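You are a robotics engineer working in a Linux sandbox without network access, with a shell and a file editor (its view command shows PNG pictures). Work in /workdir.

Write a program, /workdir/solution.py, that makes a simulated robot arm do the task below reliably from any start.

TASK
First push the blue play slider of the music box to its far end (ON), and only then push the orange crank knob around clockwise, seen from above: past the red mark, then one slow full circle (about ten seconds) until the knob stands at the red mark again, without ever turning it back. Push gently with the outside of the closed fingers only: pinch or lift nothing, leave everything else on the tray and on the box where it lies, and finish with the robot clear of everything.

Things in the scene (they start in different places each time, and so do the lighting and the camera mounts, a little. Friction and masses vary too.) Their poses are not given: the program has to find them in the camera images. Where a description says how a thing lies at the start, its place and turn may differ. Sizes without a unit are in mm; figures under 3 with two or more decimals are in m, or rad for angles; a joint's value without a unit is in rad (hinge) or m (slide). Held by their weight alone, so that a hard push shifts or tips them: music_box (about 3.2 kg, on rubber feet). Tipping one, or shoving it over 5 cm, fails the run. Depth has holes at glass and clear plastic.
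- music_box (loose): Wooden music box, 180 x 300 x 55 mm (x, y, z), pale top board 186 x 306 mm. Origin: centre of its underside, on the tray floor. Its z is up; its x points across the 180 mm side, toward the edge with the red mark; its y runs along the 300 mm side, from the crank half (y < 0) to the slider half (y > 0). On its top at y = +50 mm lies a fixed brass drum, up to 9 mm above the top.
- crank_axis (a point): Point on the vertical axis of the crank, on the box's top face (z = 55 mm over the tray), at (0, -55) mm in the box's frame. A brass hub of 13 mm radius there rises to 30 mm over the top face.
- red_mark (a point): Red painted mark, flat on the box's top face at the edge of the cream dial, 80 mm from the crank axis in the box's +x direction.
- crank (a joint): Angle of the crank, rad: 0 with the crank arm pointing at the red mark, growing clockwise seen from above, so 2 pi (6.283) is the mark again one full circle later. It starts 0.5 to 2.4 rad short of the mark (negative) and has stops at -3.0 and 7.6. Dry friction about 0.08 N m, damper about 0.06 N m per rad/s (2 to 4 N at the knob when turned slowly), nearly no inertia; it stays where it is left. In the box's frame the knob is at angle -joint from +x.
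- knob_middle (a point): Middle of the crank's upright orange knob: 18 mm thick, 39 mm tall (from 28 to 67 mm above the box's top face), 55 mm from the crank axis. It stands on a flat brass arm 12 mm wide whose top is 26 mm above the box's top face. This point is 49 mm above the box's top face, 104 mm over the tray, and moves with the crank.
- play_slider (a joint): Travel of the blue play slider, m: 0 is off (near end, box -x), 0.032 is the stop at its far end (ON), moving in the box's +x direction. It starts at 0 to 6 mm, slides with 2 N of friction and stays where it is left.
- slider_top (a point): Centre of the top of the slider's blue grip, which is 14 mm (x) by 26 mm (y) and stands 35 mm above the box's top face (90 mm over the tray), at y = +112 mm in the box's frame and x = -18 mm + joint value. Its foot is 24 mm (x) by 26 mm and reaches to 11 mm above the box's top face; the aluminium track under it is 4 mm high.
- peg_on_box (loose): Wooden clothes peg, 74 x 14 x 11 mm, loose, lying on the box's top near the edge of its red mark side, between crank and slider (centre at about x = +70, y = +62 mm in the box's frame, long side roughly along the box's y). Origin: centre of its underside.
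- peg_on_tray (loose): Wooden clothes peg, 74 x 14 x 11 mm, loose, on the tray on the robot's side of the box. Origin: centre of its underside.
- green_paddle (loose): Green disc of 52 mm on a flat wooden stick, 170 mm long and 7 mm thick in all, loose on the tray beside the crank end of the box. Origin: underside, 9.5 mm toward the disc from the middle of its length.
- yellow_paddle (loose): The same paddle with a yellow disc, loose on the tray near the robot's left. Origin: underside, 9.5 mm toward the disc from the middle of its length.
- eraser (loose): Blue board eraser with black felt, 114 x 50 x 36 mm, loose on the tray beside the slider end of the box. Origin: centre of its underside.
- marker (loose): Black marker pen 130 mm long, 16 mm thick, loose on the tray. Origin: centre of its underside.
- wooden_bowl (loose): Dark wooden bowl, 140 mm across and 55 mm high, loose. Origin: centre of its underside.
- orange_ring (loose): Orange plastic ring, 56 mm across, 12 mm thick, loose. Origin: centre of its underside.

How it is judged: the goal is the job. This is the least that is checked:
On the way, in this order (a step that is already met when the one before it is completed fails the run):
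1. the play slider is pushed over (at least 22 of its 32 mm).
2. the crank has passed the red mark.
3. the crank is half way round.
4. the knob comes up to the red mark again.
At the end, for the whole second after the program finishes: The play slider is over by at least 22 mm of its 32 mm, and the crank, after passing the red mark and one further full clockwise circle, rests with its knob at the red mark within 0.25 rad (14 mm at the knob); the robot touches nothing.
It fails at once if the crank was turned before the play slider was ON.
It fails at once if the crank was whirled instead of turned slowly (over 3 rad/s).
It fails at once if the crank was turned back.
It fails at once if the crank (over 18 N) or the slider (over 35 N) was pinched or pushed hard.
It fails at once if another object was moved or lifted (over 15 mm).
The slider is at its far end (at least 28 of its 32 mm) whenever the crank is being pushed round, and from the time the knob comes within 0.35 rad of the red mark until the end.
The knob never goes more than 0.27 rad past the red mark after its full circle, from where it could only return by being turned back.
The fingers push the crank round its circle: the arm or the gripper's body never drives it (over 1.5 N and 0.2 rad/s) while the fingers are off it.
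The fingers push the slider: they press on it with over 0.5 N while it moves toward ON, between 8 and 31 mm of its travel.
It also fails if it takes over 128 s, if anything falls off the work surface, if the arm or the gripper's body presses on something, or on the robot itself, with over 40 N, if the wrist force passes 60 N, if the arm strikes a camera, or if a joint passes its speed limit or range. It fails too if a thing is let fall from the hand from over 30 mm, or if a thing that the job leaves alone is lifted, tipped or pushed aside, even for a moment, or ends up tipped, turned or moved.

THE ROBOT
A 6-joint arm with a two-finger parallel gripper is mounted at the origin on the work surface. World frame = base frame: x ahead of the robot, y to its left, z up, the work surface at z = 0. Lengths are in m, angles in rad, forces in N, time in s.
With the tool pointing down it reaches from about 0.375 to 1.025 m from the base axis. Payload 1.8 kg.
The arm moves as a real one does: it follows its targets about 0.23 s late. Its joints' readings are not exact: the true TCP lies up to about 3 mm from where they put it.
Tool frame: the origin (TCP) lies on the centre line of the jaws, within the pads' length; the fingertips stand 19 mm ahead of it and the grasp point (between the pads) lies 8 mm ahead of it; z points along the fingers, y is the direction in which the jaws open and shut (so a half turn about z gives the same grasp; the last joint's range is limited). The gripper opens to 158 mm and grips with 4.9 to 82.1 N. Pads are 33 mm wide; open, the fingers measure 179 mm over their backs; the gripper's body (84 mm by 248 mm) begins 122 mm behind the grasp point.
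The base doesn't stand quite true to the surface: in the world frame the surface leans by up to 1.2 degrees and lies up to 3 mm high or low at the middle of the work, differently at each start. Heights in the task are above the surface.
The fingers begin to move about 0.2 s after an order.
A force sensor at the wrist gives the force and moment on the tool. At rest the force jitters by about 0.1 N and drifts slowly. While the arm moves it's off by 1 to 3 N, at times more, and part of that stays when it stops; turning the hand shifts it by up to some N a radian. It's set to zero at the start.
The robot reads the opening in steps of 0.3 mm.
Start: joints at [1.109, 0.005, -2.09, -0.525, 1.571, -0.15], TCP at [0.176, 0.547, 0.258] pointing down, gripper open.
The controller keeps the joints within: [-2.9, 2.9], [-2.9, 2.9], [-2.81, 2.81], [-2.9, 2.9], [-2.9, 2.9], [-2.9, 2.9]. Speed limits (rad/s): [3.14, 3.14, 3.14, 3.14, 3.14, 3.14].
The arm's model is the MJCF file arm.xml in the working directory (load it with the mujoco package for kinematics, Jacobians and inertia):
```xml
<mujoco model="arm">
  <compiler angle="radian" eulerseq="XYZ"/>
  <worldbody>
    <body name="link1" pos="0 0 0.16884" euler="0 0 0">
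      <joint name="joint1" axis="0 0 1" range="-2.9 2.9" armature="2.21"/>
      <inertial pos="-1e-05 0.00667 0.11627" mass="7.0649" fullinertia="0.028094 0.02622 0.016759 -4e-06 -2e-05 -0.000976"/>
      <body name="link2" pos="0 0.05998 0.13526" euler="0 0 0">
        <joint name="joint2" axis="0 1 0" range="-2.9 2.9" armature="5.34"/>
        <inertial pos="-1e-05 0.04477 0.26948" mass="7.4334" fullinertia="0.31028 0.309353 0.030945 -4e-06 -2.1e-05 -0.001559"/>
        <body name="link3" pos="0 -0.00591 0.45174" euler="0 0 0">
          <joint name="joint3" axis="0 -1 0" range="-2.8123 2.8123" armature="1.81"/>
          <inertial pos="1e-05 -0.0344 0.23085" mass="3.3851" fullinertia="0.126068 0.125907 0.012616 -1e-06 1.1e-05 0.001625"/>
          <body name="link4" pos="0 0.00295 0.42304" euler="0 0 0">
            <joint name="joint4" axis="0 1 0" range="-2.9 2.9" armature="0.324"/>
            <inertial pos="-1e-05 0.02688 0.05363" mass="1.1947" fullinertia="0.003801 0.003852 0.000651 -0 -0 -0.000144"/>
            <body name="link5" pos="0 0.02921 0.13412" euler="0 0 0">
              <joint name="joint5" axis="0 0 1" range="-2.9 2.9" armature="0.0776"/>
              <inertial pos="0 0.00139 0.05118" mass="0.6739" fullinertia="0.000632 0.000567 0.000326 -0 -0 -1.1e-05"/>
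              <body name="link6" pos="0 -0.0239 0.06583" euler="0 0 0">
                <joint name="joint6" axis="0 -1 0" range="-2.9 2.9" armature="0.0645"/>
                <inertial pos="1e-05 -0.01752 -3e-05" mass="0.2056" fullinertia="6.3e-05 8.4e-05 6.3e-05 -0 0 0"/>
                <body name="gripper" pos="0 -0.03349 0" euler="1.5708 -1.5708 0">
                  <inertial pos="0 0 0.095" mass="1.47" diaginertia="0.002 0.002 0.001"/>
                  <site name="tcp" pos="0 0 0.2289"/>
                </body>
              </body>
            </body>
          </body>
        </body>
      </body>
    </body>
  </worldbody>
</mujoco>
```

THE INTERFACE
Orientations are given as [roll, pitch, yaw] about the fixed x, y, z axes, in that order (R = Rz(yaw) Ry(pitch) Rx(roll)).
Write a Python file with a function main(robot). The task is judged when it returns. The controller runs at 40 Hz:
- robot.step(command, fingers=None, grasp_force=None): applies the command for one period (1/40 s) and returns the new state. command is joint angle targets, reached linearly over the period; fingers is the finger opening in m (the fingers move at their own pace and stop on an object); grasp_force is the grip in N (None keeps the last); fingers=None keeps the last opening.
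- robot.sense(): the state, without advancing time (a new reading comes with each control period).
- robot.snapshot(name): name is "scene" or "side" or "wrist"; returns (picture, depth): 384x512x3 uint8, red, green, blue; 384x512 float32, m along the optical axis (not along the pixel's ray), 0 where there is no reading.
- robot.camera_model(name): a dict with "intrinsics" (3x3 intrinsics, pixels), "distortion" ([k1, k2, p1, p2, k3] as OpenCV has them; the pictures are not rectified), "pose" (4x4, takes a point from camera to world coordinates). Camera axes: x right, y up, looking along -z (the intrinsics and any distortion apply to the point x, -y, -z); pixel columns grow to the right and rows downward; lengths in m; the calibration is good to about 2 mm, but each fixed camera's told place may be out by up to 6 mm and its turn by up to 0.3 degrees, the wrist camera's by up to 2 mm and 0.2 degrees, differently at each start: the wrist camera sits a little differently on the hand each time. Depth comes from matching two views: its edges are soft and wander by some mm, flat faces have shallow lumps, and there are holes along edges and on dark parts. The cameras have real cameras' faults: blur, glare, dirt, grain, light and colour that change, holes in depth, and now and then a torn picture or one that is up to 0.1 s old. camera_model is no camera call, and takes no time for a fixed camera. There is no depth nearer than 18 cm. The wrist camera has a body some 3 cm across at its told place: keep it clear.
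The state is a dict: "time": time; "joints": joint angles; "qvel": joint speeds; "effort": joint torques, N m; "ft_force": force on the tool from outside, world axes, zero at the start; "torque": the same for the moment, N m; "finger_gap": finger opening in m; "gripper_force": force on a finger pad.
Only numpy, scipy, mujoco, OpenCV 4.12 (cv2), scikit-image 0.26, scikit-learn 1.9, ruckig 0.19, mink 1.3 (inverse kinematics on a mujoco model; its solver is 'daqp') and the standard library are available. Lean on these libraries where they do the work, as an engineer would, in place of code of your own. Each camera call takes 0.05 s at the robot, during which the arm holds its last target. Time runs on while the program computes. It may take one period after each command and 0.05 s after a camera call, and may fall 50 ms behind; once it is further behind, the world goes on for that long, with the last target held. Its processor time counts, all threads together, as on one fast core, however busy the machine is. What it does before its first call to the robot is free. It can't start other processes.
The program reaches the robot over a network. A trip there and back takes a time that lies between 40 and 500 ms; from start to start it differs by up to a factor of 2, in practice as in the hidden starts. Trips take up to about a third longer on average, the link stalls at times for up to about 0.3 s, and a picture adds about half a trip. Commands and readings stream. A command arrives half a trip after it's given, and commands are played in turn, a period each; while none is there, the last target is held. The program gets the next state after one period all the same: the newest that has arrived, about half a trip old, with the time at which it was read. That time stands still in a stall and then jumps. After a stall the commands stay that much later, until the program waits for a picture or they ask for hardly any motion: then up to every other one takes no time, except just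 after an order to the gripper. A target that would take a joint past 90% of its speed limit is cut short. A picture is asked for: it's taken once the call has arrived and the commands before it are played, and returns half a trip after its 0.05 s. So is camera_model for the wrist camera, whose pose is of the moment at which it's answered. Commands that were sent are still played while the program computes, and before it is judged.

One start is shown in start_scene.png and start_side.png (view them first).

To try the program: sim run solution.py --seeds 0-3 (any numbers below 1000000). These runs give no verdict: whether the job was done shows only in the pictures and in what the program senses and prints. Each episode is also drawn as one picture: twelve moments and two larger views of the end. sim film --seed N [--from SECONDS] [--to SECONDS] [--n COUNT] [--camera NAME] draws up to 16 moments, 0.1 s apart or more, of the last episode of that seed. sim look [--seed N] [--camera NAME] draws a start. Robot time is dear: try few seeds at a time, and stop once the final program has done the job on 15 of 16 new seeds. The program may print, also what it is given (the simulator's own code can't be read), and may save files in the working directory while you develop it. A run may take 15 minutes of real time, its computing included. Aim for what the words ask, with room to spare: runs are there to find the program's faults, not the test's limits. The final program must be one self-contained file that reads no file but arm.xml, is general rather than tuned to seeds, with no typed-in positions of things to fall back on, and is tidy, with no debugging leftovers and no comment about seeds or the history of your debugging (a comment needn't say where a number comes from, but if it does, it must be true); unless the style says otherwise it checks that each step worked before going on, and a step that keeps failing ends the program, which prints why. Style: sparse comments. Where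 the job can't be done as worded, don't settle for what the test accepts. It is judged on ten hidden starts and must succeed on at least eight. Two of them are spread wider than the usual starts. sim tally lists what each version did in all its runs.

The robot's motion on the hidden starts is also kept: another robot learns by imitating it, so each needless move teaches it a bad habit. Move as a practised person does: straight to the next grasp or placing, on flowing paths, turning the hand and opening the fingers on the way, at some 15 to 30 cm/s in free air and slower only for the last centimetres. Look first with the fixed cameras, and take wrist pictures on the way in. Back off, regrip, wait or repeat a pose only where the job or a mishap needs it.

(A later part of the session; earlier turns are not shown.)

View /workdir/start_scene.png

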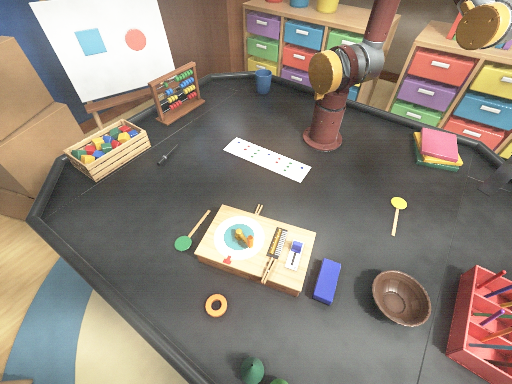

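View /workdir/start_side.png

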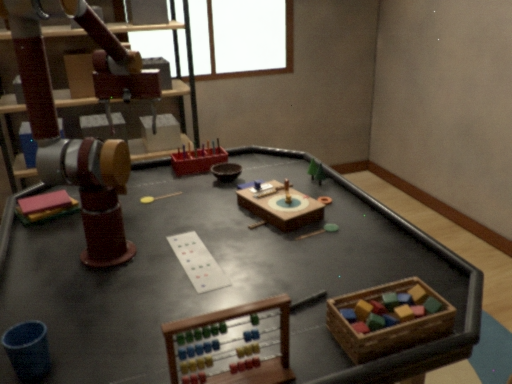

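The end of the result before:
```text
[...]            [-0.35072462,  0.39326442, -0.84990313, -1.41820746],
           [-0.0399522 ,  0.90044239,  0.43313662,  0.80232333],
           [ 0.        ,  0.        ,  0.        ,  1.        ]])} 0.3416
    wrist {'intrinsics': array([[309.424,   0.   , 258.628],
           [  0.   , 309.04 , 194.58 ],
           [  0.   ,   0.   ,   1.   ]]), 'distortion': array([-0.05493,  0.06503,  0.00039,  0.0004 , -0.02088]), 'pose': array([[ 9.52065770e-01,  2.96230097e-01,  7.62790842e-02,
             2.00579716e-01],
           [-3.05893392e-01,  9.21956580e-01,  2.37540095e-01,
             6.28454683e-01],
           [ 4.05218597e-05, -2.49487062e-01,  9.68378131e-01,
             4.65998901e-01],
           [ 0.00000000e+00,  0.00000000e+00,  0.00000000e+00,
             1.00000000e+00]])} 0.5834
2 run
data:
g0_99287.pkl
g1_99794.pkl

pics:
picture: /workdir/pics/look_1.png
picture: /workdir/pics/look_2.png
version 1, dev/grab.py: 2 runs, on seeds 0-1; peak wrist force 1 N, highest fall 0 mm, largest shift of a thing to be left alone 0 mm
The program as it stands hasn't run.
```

```bash
cd /workdir; cat > dev/show.py <<'E'
import pickle,sys,cv2,numpy as np,glob
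ims=[]
for f in sorted(glob.glob("data/g*.pkl")):
    d=pickle.load(open(f,"rb"))
    row=[]
    for n in ("scene","wrist"):
        (im,de),cm=d[n]
        row.append(im[:,:,::-1]); row.append(cv2.applyColorMap(np.clip(de/1.5*255,0,255).astype(np.uint8),cv2.COLORMAP_TURBO))
    ims.append(np.hstack(row))
cv2.imwrite("pics/a.png",np.vstack(ims))
E
python dev/show.py
```

View /workdir/pics/a.png

View /workdir/pics/look_1.png

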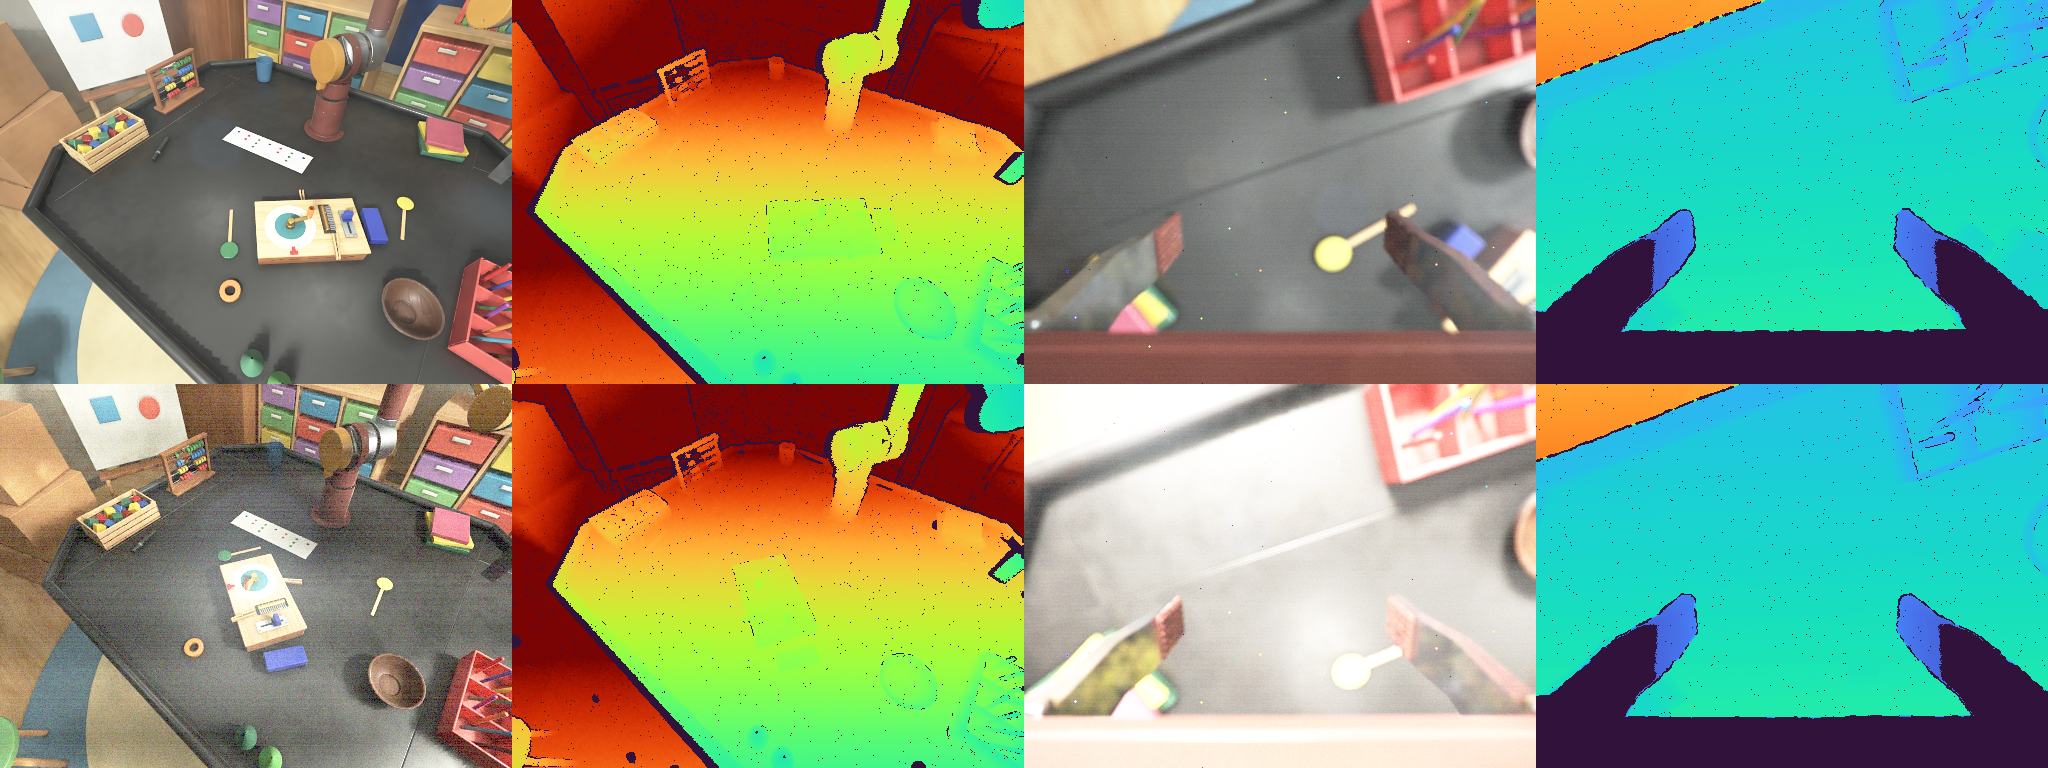

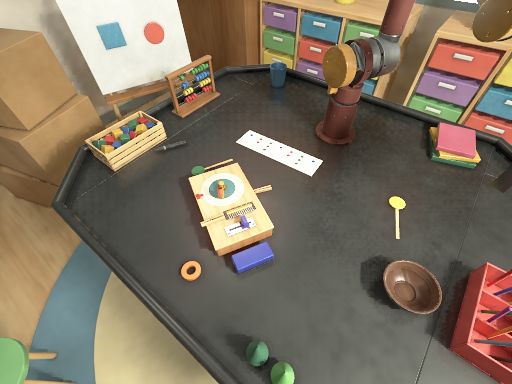

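```bash
cd /workdir; cat > dev/base.py <<'E'
import numpy as np, cv2, mujoco
from scipy.spatial.transform import Rotation as Rot
model=mujoco.MjModel.from_xml_path("arm.xml"); data=mujoco.MjData(model)
def fk(q):
    data.qpos[:]=q; mujoco.mj_kinematics(model,data)
    T=np.eye(4); T[:3,3]=data.site_xpos[0]; T[:3,:3]=data.site_xmat[0].reshape(3,3); return T
def cloud(de,cm):
    v,u=np.mgrid[:384,:512]
    n=cv2.undistortPoints(np.stack([u,v],-1).reshape(-1,1,2).astype(np.float32),cm["intrinsics"],cm["distortion"]).reshape(384,512,2)
    p=np.dstack([n[...,0]*de,-n[...,1]*de,-de])
    return p@cm["pose"][:3,:3].T+cm["pose"][:3,3]
E
cat > dev/t1.py <<'E'
import sys; sys.path.insert(0,"dev")
from base import *
import pickle,glob
np.set_printoptions(precision=4,suppress=True)
import matplotlib
E
python -c "import matplotlib; print(matplotlib.__version__)"
cat > dev/t1.py <<'E'
import sys; sys.path.insert(0,"dev")
from base import *
import pickle,glob
np.set_printoptions(precision=4,suppress=True)
rows=[]
for f in sorted(glob.glob("data/g*.pkl")):
    d=pickle.load(open(f,"rb"))
    T=fk(d["state"]["joints"]); print(T); print(np.linalg.inv(T)@d["wrist"][1]["pose"])
    row=[]
    for n in("scene","side"):
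        (im,de),cm=d[n]; P=cloud(de,cm)
        m=(de>0)&(abs(P[...,2])<.03)&(P[...,0]>.2)&(P[...,0]<.9)&(abs(P[...,1])<.4)
        Q=P[m]
        for th in(.03,.01,.005,.004):
            A=np.c_[Q[:,:2],np.ones(len(Q))]; c=np.linalg.lstsq(A,Q[:,2],rcond=None)[0]; r=Q[:,2]-A@c; Q=Q[abs(r)<th]
        print(n,c,r.std())
        h=P[...,2]-P[...,:2]@c[:2]-c[2]
        a=cv2.applyColorMap(np.clip((h+.01)/.13*255,0,255).astype(np.uint8),cv2.COLORMAP_TURBO); a[de==0]=0
        sl=np.s_[150:290,200:390]
        row+=[cv2.resize(x[sl],None,fx=2.6,fy=2.6,interpolation=cv2.INTER_NEAREST) for x in (im[...,::-1],a)]
    rows.append(np.hstack(row))
cv2.imwrite("pics/a.png",np.vstack(rows))
E
python dev/t1.py
```

View /workdir/pics/a.png

```text
[[ 0.3057  0.9521 -0.0031  0.1748]
 [ 0.9521 -0.3057 -0.0059  0.5458]
 [-0.0066 -0.0012 -1.      0.2562]
 [ 0.      0.      0.      1.    ]]
[[-0.0002  0.97    0.2431  0.0852]
 [ 1.      0.0005 -0.0011 -0.001 ]
 [-0.0012  0.2431 -0.97   -0.2104]
 [ 0.      0.      0.      1.    ]]
scene [-0.018   0.0001  0.0085] 0.0020315011702890084
side [-0.0216 -0.0011  0.0072] 0.0024222507460850418
[[ 0.3057  0.9521 -0.0073  0.1728]
 [ 0.952  -0.3058 -0.0145  0.5415]
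 [-0.016  -0.0025 -0.9999  0.2507]
 [ 0.      0.      0.      1.    ]]
[[-0.0003  0.97    0.2431  0.0852]
 [ 1.      0.0006 -0.0011 -0.001 ]
 [-0.0012  0.2431 -0.97   -0.2104]
 [ 0.      0.      0.      1.    ]]
scene [-0.0062  0.0143  0.0095] 0.002128003590085263
side [-0.0067  0.0145  0.0036] 0.002393325665542564
Traceback (most recent call last):
  File "<string>", line 1, in <module>
    import matplotlib; print(matplotlib.__version__)
    ^^^^^^^^^^^^^^^^^
ModuleNotFoundError: No module named 'matplotlib'
```

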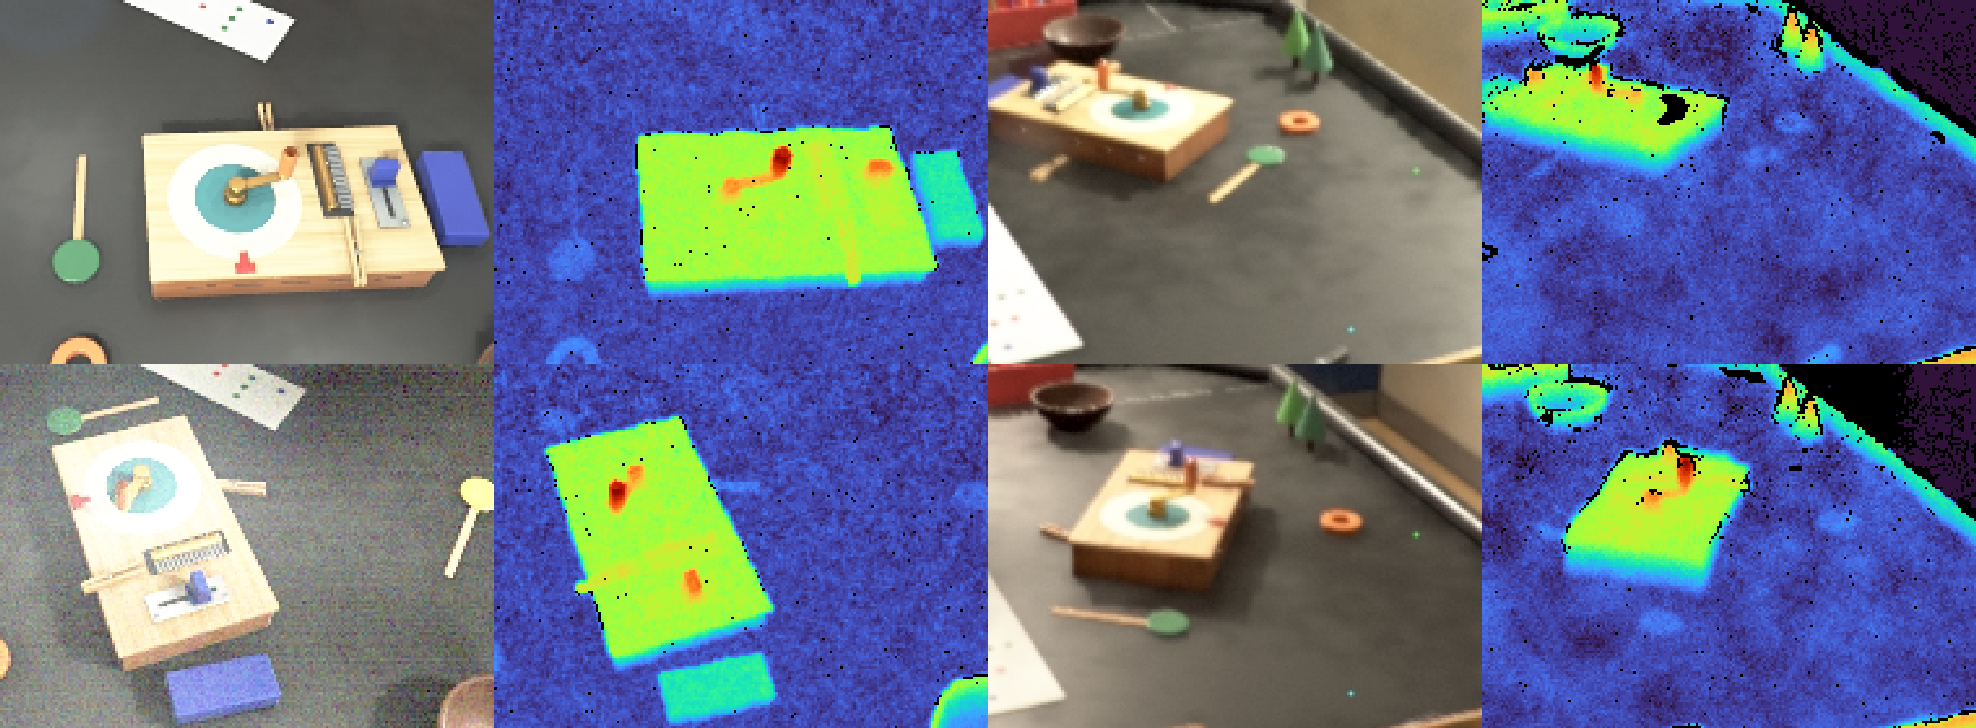

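```bash
cd /workdir; cat >> dev/base.py <<'E'
def ik(T,q):
    q=q.copy(); jp=np.zeros((3,6)); jr=np.zeros((3,6))
    for _ in range(20):
        C=fk(q); e=np.r_[T[:3,3]-C[:3,3],Rot.from_matrix(T[:3,:3]@C[:3,:3].T).as_rotvec()]
        if np.abs(e).max()<1e-6: break
        mujoco.mj_comPos(model,data); mujoco.mj_jacSite(model,data,jp,jr,0)
        J=np.vstack([jp,jr]); q+=np.clip(np.linalg.solve(J.T@J+1e-6*np.eye(6),J.T@e),-.3,.3)
    return q
def plane(Q,ths):
    for th in ths:
        A=np.c_[Q[:,:2],np.ones(len(Q))]; c=np.linalg.lstsq(A,Q[:,2],rcond=None)[0]; r=Q[:,2]-A@c; Q=Q[abs(r)<th]
    return c
def coarse(de,cm):
    P=cloud(de,cm)[de>0]; r=np.hypot(P[:,0],P[:,1]); P=P[(r>.2)&(r<1.1)&(P[:,0]>0)]
    c=plane(P[abs(P[:,2])<.025][::5],(.015,.008,.005,.004))
    h=P[:,2]-P[:,:2]@c[:2]-c[2]
    Q=P[abs(h-.055)<.008]; g=.004
    im=np.zeros((600,600),np.uint8); ij=((Q[:,:2]+1.2)/g).astype(int); im[ij[:,1],ij[:,0]]=1
    im=cv2.morphologyEx(im,cv2.MORPH_CLOSE,np.ones((3,3))); im=cv2.morphologyEx(im,cv2.MORPH_OPEN,np.ones((5,5)))
    cs=cv2.findContours(im,cv2.RETR_EXTERNAL,cv2.CHAIN_APPROX_SIMPLE)[0]
    (x,y),(w,l),a=cv2.minAreaRect(max(cs,key=cv2.contourArea))
    a=np.radians(a)+(np.pi/2 if w>l else 0); o=(np.array([x,y])+.5)*g-1.2
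    def hub(a):
        p=o+.055*np.array([np.sin(a),-np.cos(a)]); return np.sum((np.linalg.norm(P[:,:2]-p,axis=1)<.02)&(h>.07))
    print("box",o,w*g,l*g,hub(a),hub(a+np.pi))
    if hub(a+np.pi)>hub(a): a+=np.pi
    z=np.array([-c[0],-c[1],1]); z/=np.linalg.norm(z); xx=np.array([np.cos(a),np.sin(a),0]); xx-=z*(xx@z); xx/=np.linalg.norm(xx)
    B=np.eye(4); B[:3,:3]=np.c_[xx,np.cross(z,xx),z]; B[:3,3]=[*o,o@c[:2]+c[2]+.055]
    print("yaw",np.arctan2(xx[1],xx[0]))
    return B
def tip(B,p):
    T=np.diag([1.,-1,-1,1]); T[:3,3]=np.array(p)+[0,0,.019]; return B@T
E
cat > dev/hover.py <<'E'
import sys; sys.path.insert(0,"dev")
from base import *
import pickle,time,os
def main(robot):
    out={"log":[],"pics":[]}
    def snap(n):
        p=robot.snapshot(n); cm=robot.camera_model(n); out["pics"].append((n,p,cm,robot.sense())); return p,cm
    (im,de),cm=snap("scene"); B=coarse(de,cm); out["B"]=B
    q=np.array(robot.sense()["joints"])
    def go(T,dur,hold=0):
        nonlocal q
        q1=ik(T,q); n=int(dur*40); q0=q
        for i in range(1,n+1+int(hold*40)):
            s=min(1,i/n); s=s**3*(10-15*s+6*s*s); q=q0+(q1-q0)*s
            out["log"].append((q,robot.step(q,fingers=0.0,grasp_force=20)))
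    go(tip(B,[-.055,.112,.12]),2.8,.6); snap("wrist"); snap("scene"); snap("side")
    go(tip(B,[-.055,.112,.07]),1,.6); snap("wrist")
    go(tip(B,[-.055,.112,.02]),1,.6); snap("wrist"); snap("scene"); snap("side")
    go(tip(B,[-.055,.112,.12]),1,0)
    go(tip(B,[-.055,.0,.12]),1,.6); snap("wrist")
    k=len([f for f in os.listdir("data") if f.startswith("h")])
    pickle.dump(out,open(f"data/h_{B[0,3]*1000:.0f}_{B[1,3]*1000:.0f}.pkl","wb"))
E
sim run dev/hover.py --seeds 0-2; cat > dev/t2.py <<'E'
import sys; sys.path.insert(0,"dev")
from base import *
import pickle,glob
rows=[]
for f in sorted(glob.glob("data/h_*.pkl")):
    d=pickle.load(open(f,"rb")); B=d["B"]; print(f)
    W=[p for p in d["pics"] if p[0]=="wrist"]; row=[]
    for n,(im,de),cm,s in W[0],W[2]:
        P=(cloud(de,cm)-B[:3,3])@B[:3,:3]
        a=cv2.applyColorMap(np.clip((P[...,2]+.03)/.11*255,0,255).astype(np.uint8),cv2.COLORMAP_TURBO); a[de==0]=0
        row+=[im[...,::-1],a]
    rows.append(np.hstack(row))
cv2.imwrite("pics/a.png",np.vstack(rows))
E
python dev/t2.py
```

View /workdir/pics/a.png

```text
seed 0: ran (16.77 s)
  peaks (forces smoothed over 0.04 s; joint_speed as a share of its limit): {'wrist_N': 2.18, 'joint_speed': 0.21}
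  printed:
    box [0.54692297 0.03338452] 0.31285092163085937 0.19525447082519531 0 47
    yaw -0.5878855571228158
seed 1: ran (14.62 s, 0.07 s of it while the program computed)
  peaks (forces smoothed over 0.04 s; joint_speed as a share of its limit): {'wrist_N': 1.72, 'joint_speed': 0.19}
  printed:
    box [0.51041565 0.18832312] 0.20347744750976562 0.30837359619140625 66 0
    yaw 0.6611841184443215
seed 2: ran (15.6 s, 0.07 s of it while the program computed)
  peaks (forces smoothed over 0.04 s; joint_speed as a share of its limit): {'wrist_N': 2.09, 'joint_speed': 0.25}
  printed:
    box [ 0.59551965 -0.08565625] 0.31126931762695315 0.19784068298339844 0 31
    yaw -0.49630773636573833
seed 0 drawn, picture: /workdir/pics/film_5_0.png
seed 1 drawn, picture: /workdir/pics/film_5_1.png
seed 2 drawn, picture: /workdir/pics/film_5_2.png
3 run
data/h_510_188.pkl
data/h_547_33.pkl
data/h_596_-86.pkl
```

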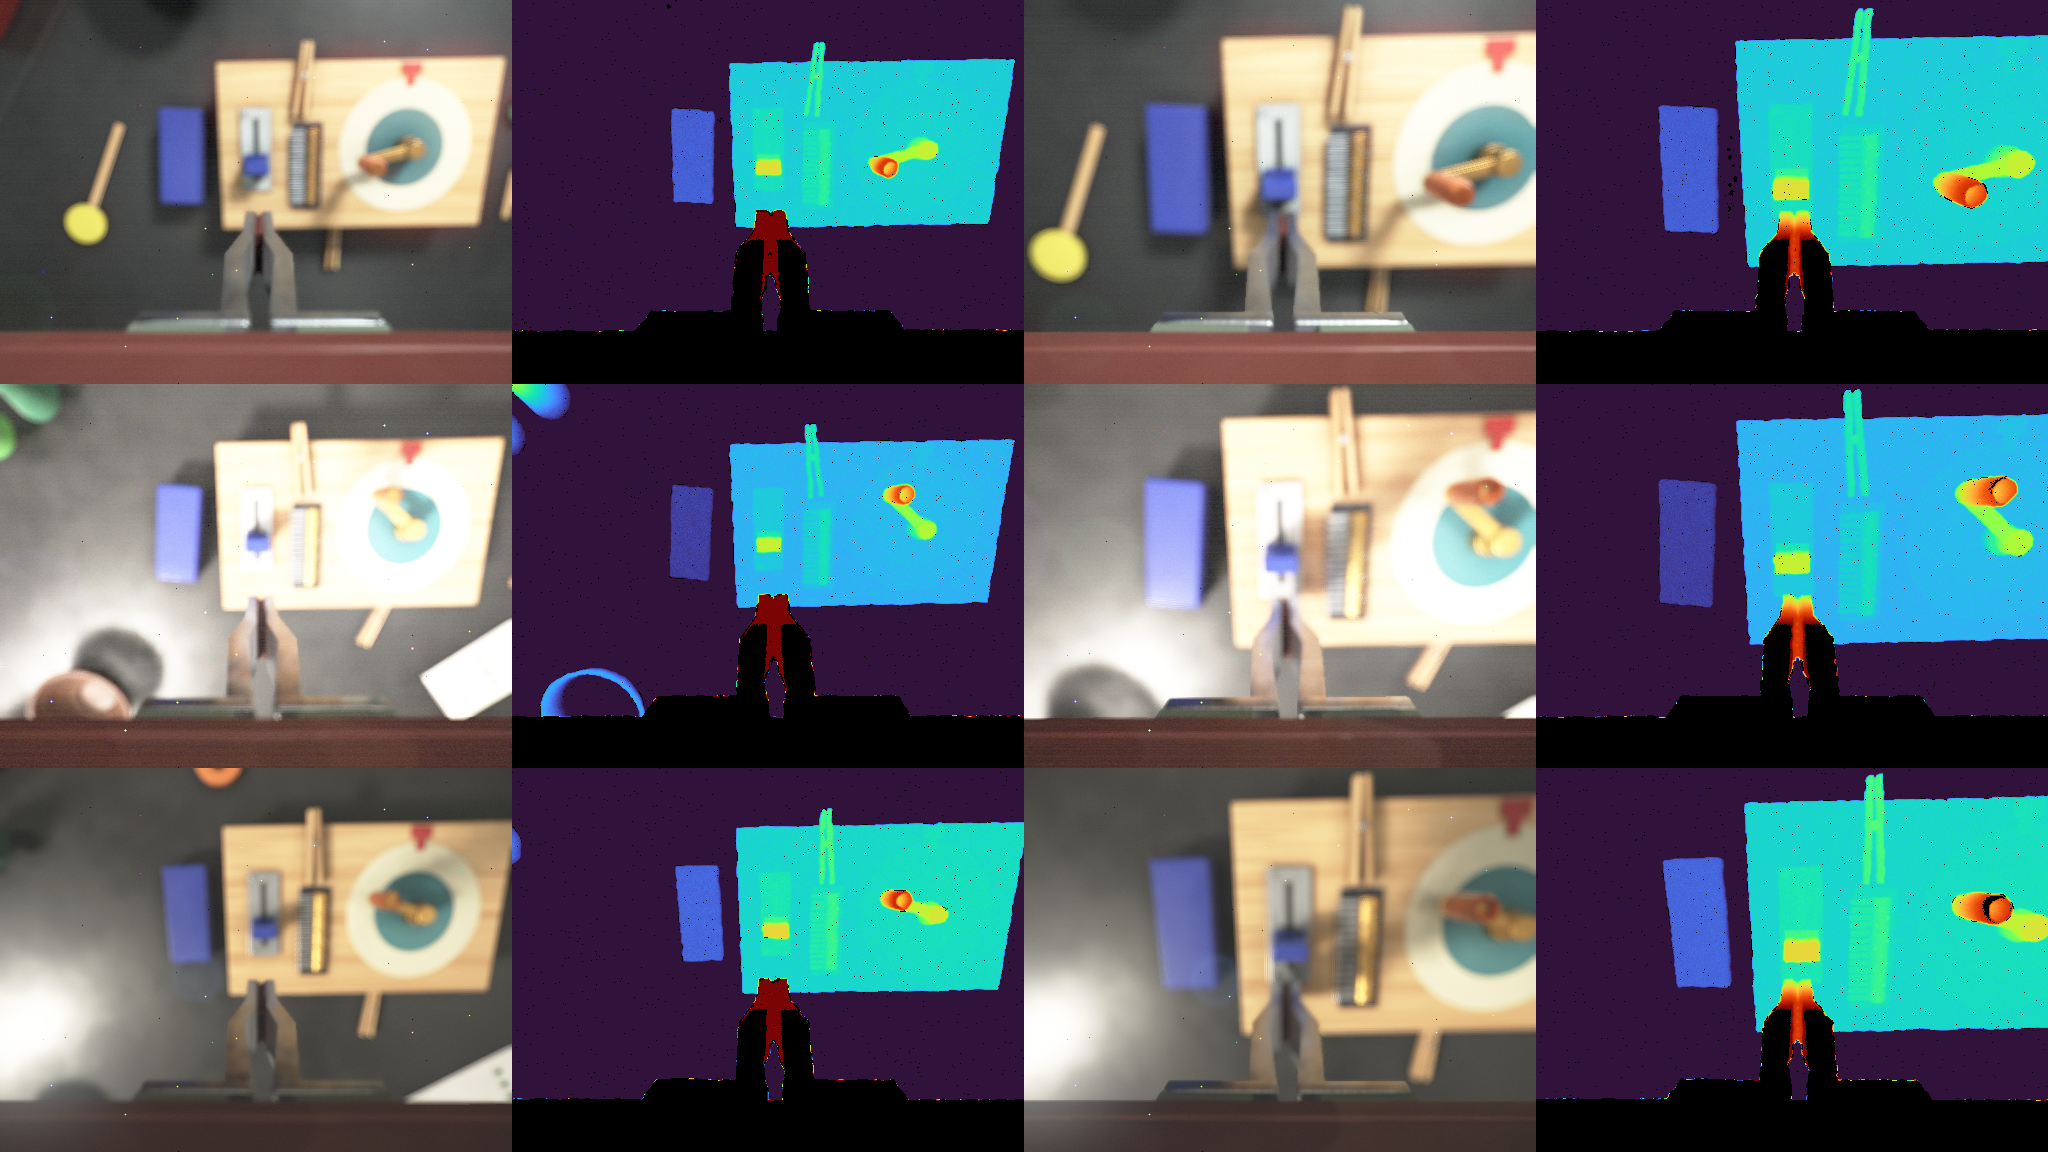

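```bash
cd /workdir; cat > dev/t3.py <<'E'
import sys; sys.path.insert(0,"dev")
from base import *
import pickle,glob
np.set_printoptions(precision=2,suppress=True,linewidth=200)
rows=[]
def plot(xy,lo,hi,s=4,col=None):
    W=int((hi[0]-lo[0])*s);H=int((hi[1]-lo[1])*s); im=np.full((H,W,3),255,np.uint8)
    for g in range(-200,200,10):
        c=(150,150,150) if g==0 else (225,225,225)
        cv2.line(im,(int((g-lo[0])*s),0),(int((g-lo[0])*s),H),c); cv2.line(im,(0,int((hi[1]-g)*s)),(W,int((hi[1]-g)*s)),c)
    for x,y in xy: cv2.circle(im,(int((x-lo[0])*s),int((hi[1]-y)*s)),1,(0,0,200),-1)
    return im
for f in sorted(glob.glob("data/h_*.pkl")):
    d=pickle.load(open(f,"rb")); B=d["B"]; print(f)
    W=[p for p in d["pics"] if p[0]=="wrist"]; row=[]
    for n,(im,de),cm,s in W:
        T=fk(s["joints"]); print(" cam in tool",(np.linalg.inv(T)@cm["pose"])[:3,3]*1e3,"tcp in box",(np.linalg.inv(B)@T)[:3,3]*1e3, s["finger_gap"],s["ft_force"])
    n,(im,de),cm,s=W[0]; T=fk(s["joints"])
    P=((cloud(de,cm)-T[:3,3])@T[:3,:3])[de>0]*1e3; P=P[P[:,2]<40]
    row+=[plot(P[:,[1,2]]*[1,-1],(-40,-30),(40,70)),plot(P[:,[0,2]]*[1,-1],(-40,-30),(40,70))]
    P=((cloud(de,cm)-B[:3,3])@B[:3,:3])[de>0]*1e3
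    Q=P[(abs(P[:,1]-112)<10)&(P[:,2]<70)]; row.append(plot(Q[:,[0,2]],(-50,-20),(50,80)))
    Q=P[(abs(P[:,1]+40)<70)&(P[:,2]>15)&(P[:,2]<80)]; row.append(plot(Q[:,[1,2]],(-80,-20),(30,80)));row.append(plot(Q[:,[1,0]],(-80,-40),(30,60)))
    rows.append(np.hstack(row))
    L=d["log"]
    for i in list(range(0,len(L),12)):
        q,s=L[i]; print("  ",i,round(s["time"],2),(fk(s["joints"])[:3,3]-fk(q)[:3,3])*1e3,s["ft_force"],s["finger_gap"])
cv2.imwrite("pics/a.png",np.vstack(rows))
d=pickle.load(open("data/h_596_-86.pkl","rb"))
S=[p for p in d["pics"] if p[0]!="wrist"]
cv2.imwrite("pics/b.png",np.hstack([cv2.resize(S[k][1][0][sl][...,::-1],None,fx=4,fy=4,interpolation=cv2.INTER_CUBIC) for k,sl in((3,np.s_[80:280,150:350]),(4,np.s_[60:260,200:400]))]))
E
python dev/t3.py
```

View /workdir/pics/a.png

View /workdir/pics/b.png

```text
data/h_510_188.pkl
 cam in tool [  85.19   -1.01 -210.39] tcp in box [-54.99 112.03 139.  ] 0.000514 [-0.14  0.47 -0.27]
 cam in tool [  85.19   -1.   -210.4 ] tcp in box [-55.01 111.71  89.03] 0.000514 [-0.01  0.17 -0.19]
 cam in tool [  85.19   -1.01 -210.39] tcp in box [-54.96 112.07  39.03] 0.000514 [-0.36  0.01  0.14]
 cam in tool [  85.19   -1.   -210.4 ] tcp in box [-55.01   0.07 138.98] 0.000514 [-0.4   0.16  0.49]
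   0 0.32 [-0.  0.  0.] [0.   0.04 0.1 ] 0.15779800000000002
   12 0.63 [-4.73  2.94  0.79] [ 0.02  0.19 -0.07] 0.15779800000000002
   24 0.93 [-27.15  17.77   4.87] [-1.03  0.43 -0.29] 0.103314
   36 1.23 [-54.62  41.34  10.59] [-0.75  0.33 -0.03] 0.015934
   48 1.51 [-74.17  69.46  15.35] [-0.08  0.39  0.19] 0.000514
   60 1.84 [-69.47  87.1   17.84] [0.04 0.72 1.17] 0.000514
   72 2.14 [-52.92  91.47  18.01] [ 0.13  1.44 -0.31] 0.000514
   84 2.43 [-32.1   77.52  15.27] [-0.28 -0.74 -0.06] 0.000514
   96 2.73 [-14.49  48.21  10.  ] [-0.19 -0.47  0.19] 0.000514
   108 3.03 [-4.44 18.57  4.13] [ 0.49 -0.28 -0.06] 0.000514
   120 3.33 [-0.69  3.28  0.76] [-0.38 -0.13 -0.29] 0.000514
   132 3.63 [-0.08  0.46  0.13] [ 0.13  0.3  -0.13] 0.000514
   144 5.22 [-0.25 -0.1   4.07] [-0.17  0.36 -0.2 ] 0.000514
   156 5.53 [-0.03 -0.16 27.99] [0.03 0.24 0.02] 0.000514
   168 5.81 [ 1.68  0.28 33.86] [-0.36 -0.39 -0.07] 0.000514
   180 6.12 [ 0.73 -0.04 10.11] [-0.14  0.33 -0.45] 0.000514
   192 6.41 [ 0.43 -0.13  1.31] [-0.5   0.11  0.04] 0.000514
   204 7.29 [ 0.11 -0.26  0.85] [-0.06  0.06  0.11] 0.000514
   216 7.58 [-0.52 -0.59 18.23] [-0.3   0.01  0.27] 0.000514
   228 7.88 [ 1.3  -0.07 33.93] [0.09 0.07 0.27] 0.000514
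   240 8.18 [ 1.54 -0.07 17.75] [ 0.1  -0.05 -0.21] 0.000514
   252 8.49 [ 0.48 -0.46  2.26] [-0.01  0.13 -0.32] 0.000514
   264 10.06 [-0.03  0.07 -0.01] [-0.31  0.08  0.14] 0.000514
   276 10.37 [ -3.09  -0.94 -18.57] [-0.34  0.08  0.1 ] 0.000514
   288 10.68 [ -7.66  -2.17 -67.65] [-1.48 -0.22 -1.72] 0.000514
   300 10.97 [  1.09   1.08 -55.47] [ 0.47 -0.06  0.53] 0.000514
   312 11.26 [ -5.75   7.11 -14.56] [0.15 0.08 0.95] 0.000514
   324 11.57 [-39.87  45.8   -1.83] [-0.84  0.91 -0.01] 0.000514
   336 11.88 [-42.65  58.96   2.19] [-0.76  0.48  0.3 ] 0.000514
   348 12.17 [-15.07  20.79   0.3 ] [ 0.35 -0.08 -0.47] 0.000514
   360 12.47 [-2.08  2.27 -0.2 ] [-0.07 -0.09  0.44] 0.000514
data/h_547_33.pkl
 cam in tool [  85.19   -1.   -210.39] tcp in box [-55.01 112.02 139.  ] 0.000514 [ 0.31 -0.9  -0.49]
 cam in tool [  85.19   -1.   -210.39] tcp in box [-54.42 111.53  89.03] 0.000514 [ 1.01 -1.05 -0.39]
 cam in tool [  85.2    -1.   -210.38] tcp in box [-55.08 112.09  39.02] 0.000514 [ 0.43 -1.23  0.03]
 cam in tool [  85.19   -1.01 -210.38] tcp in box [-55.04   0.03 138.99] 0.000514 [ 0.48 -1.29 -0.44]
   0 0.39 [-0.07 -0.07 -0.11] [-0.32 -0.47 -0.12] 0.15779800000000002
   12 0.72 [-7.18  1.98  0.52] [-0.16 -0.31 -0.34] 0.15779800000000002
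   24 1.02 [-41.76  13.32   3.53] [ 0.37 -0.17 -0.72] 0.13492500000000002
   36 1.29 [-101.42   40.57    9.87] [-1.11 -0.26 -0.21] 0.056026
   48 1.59 [-151.43   84.15   16.94] [-0.71  0.85  0.19] 0.000514
   60 1.9 [-167.21  132.91   19.55] [ 0.19  0.04 -0.33] 0.000514
   72 2.23 [-137.42  159.92   19.21] [-0.22 -0.19  0.01] 0.000514
   84 2.51 [-96.06 157.74  16.86] [ 0.09 -1.11 -1.06] 0.000514
   96 2.77 [-55.77 122.37  12.48] [ 1.6  -0.48 -1.57] 0.000514
   108 3.07 [-22.3   61.27   6.56] [ 0.97 -1.15 -0.28] 0.000514
   120 3.42 [-3.95 12.43  1.56] [ 0.1  -1.73 -0.34] 0.000514
   132 3.73 [-0.48  1.58  0.19] [ 0.16 -1.32 -0.62] 0.000514
   144 6.03 [-0.23 -0.07  4.02] [ 0.43 -1.02 -0.46] 0.000514
   156 6.33 [-0.68 -0.48 27.6 ] [ 0.36 -1.13 -0.52] 0.000514
   168 6.62 [ 0.85 -0.63 41.35] [ 0.12 -1.15  0.26] 0.000514
   180 6.92 [ 0.76 -0.65 20.55] [ 0.08 -0.81 -0.03] 0.000514
   192 7.22 [ 0.19 -0.74  3.32] [ 0.56 -0.9  -0.75] 0.000514
   204 8.42 [ 0.17 -0.72  0.82] [ 0.85 -1.04 -0.46] 0.000514
   216 8.74 [-0.68 -0.26 18.28] [ 0.64 -1.1  -0.36] 0.000514
   228 9.04 [ 0.3  -0.42 40.84] [ 0.24 -1.28  0.12] 0.000514
   240 9.33 [ 0.99 -0.49 28.62] [ 0.82 -1.04 -0.49] 0.000514
   252 9.63 [ 0.04 -0.01  6.41] [ 0.74 -1.34 -0.67] 0.000514
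   264 11.88 [-0.02  0.1  -0.01] [ 0.44 -1.37 -0.12] 0.000514
   276 12.12 [ -2.21   0.16 -19.11] [ 0.54 -1.38 -0.05] 0.000514
   288 12.46 [ -3.1    0.87 -71.78] [ 0.41 -1.24 -0.18] 0.000514
   300 12.73 [ -1.01   1.32 -83.5 ] [ 0.44 -1.71 -0.46] 0.000514
   312 13.07 [  5.72   9.99 -30.19] [ 1.07 -0.81  0.3 ] 0.000514
   324 13.36 [31.41 55.51 -5.6 ] [ 0.36 -1.26  0.07] 0.000514
   336 13.64 [57.2  81.87  3.96] [ 1.21 -0.62  0.45] 0.000514
   348 13.97 [28.54 36.66  2.53] [-0.45 -1.34  1.15] 0.000514
   360 14.27 [4.74 6.08 0.55] [-0.28 -2.09 -0.45] 0.000514
data/h_596_-86.pkl
 cam in tool [  85.2    -1.   -210.39] tcp in box [-55.02 112.02 139.  ] 0.000514 [-0.08 -0.41  0.19]
 cam in tool [  85.2    -1.   -210.41] tcp in box [-54.53 111.25  89.02] 0.000514 [-0.44 -0.25 -0.28]
 cam in tool [  85.19   -1.01 -210.39] tcp in box [-55.02 112.07  39.02] 0.000514 [-0.36 -0.53 -0.27]
 cam in tool [  85.19   -1.01 -210.39] tcp in box [-55.     0.   138.99] 0.000514 [-0.14 -0.33 -0.38]
   0 0.38 [-0.07 -0.06 -0.09] [ 0.01 -0.45 -0.22] 0.15779800000000002
   12 0.69 [-8.73  2.18  0.55] [ 0.44 -0.1  -0.42] 0.15779800000000002
   24 1.0 [-50.48  15.47   4.29] [-0.73  0.08 -0.11] 0.11565
   36 1.27 [-113.67   46.53   12.02] [-1.29 -0.59 -0.61] 0.035980000000000005
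   48 1.6 [-152.65   96.07   16.81] [-0.35  0.86 -0.47] 0.000514
   60 1.89 [-158.67  154.28   20.42] [-0.42  0.38  0.75] 0.000514
   72 2.19 [-120.37  186.54   20.49] [ 0.09  1.2  -0.13] 0.000514
   84 2.49 [-66.42 171.13  17.07] [ 0.06 -0.33 -0.36] 0.000514
   96 2.76 [-29.67 125.47  12.23] [ 0.52  0.32 -1.66] 0.000514
   108 3.1 [-6.37 45.05  4.93] [ 0.22 -0.86 -0.69] 0.000514
   120 3.39 [-1.02  8.75  1.15] [ 0.05 -1.13 -0.15] 0.000514
   132 3.69 [-0.11  1.25  0.17] [-0.1  -0.54 -0.  ] 0.000514
   144 5.53 [-0.24 -0.03  4.01] [-0.17 -0.39  0.1 ] 0.000514
   156 5.81 [-0.65 -0.41 27.55] [-0.18 -0.35  0.28] 0.000514
   168 6.09 [ 0.59 -0.88 38.37] [-0.56 -0.24  0.14] 0.000514
   180 6.43 [ 0.44 -0.91 13.6 ] [-0.1  -0.34 -0.45] 0.000514
   192 6.71 [ 0.12 -0.9   2.01] [ 0.07 -0.41 -0.81] 0.000514
   204 7.73 [-0.02 -0.29  0.83] [-0.3  -0.22 -0.4 ] 0.000514
   216 8.04 [-0.75 -0.15 18.24] [-0.13 -0.3  -0.3 ] 0.000514
   228 8.34 [ 0.12 -0.64 37.54] [-0.33 -0.36  0.1 ] 0.000514
   240 8.63 [ 0.51 -0.69 22.18] [-0.01 -1.03 -0.6 ] 0.000514
   252 8.95 [-0.06  0.04  3.32] [-0.28 -0.31 -0.97] 0.000514
   264 10.88 [ 0.01  0.08 -0.  ] [-0.4  -0.61 -0.28] 0.000514
   276 11.18 [ -1.96   0.61 -19.18] [-0.24 -0.56 -0.21] 0.000514
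   288 11.47 [ -3.34   1.57 -71.57] [ 0.34 -0.65 -1.08] 0.000514
   300 11.78 [  1.54   1.73 -63.74] [ 0.12 -0.27 -0.27] 0.000514
   312 12.07 [  4.74  10.35 -18.5 ] [ 0.07 -0.19  0.25] 0.000514
   324 12.37 [26.12 58.19 -2.23] [-0.08  0.61 -0.22] 0.000514
   336 12.67 [42.12 72.35  2.79] [ 0.13 -0.13 -0.26] 0.000514
   348 12.94 [19.49 33.04  0.33] [-0.55 -0.65 -0.29] 0.000514
   360 13.28 [2.2  3.43 0.21] [-0.43 -0.24 -0.09] 0.000514
```

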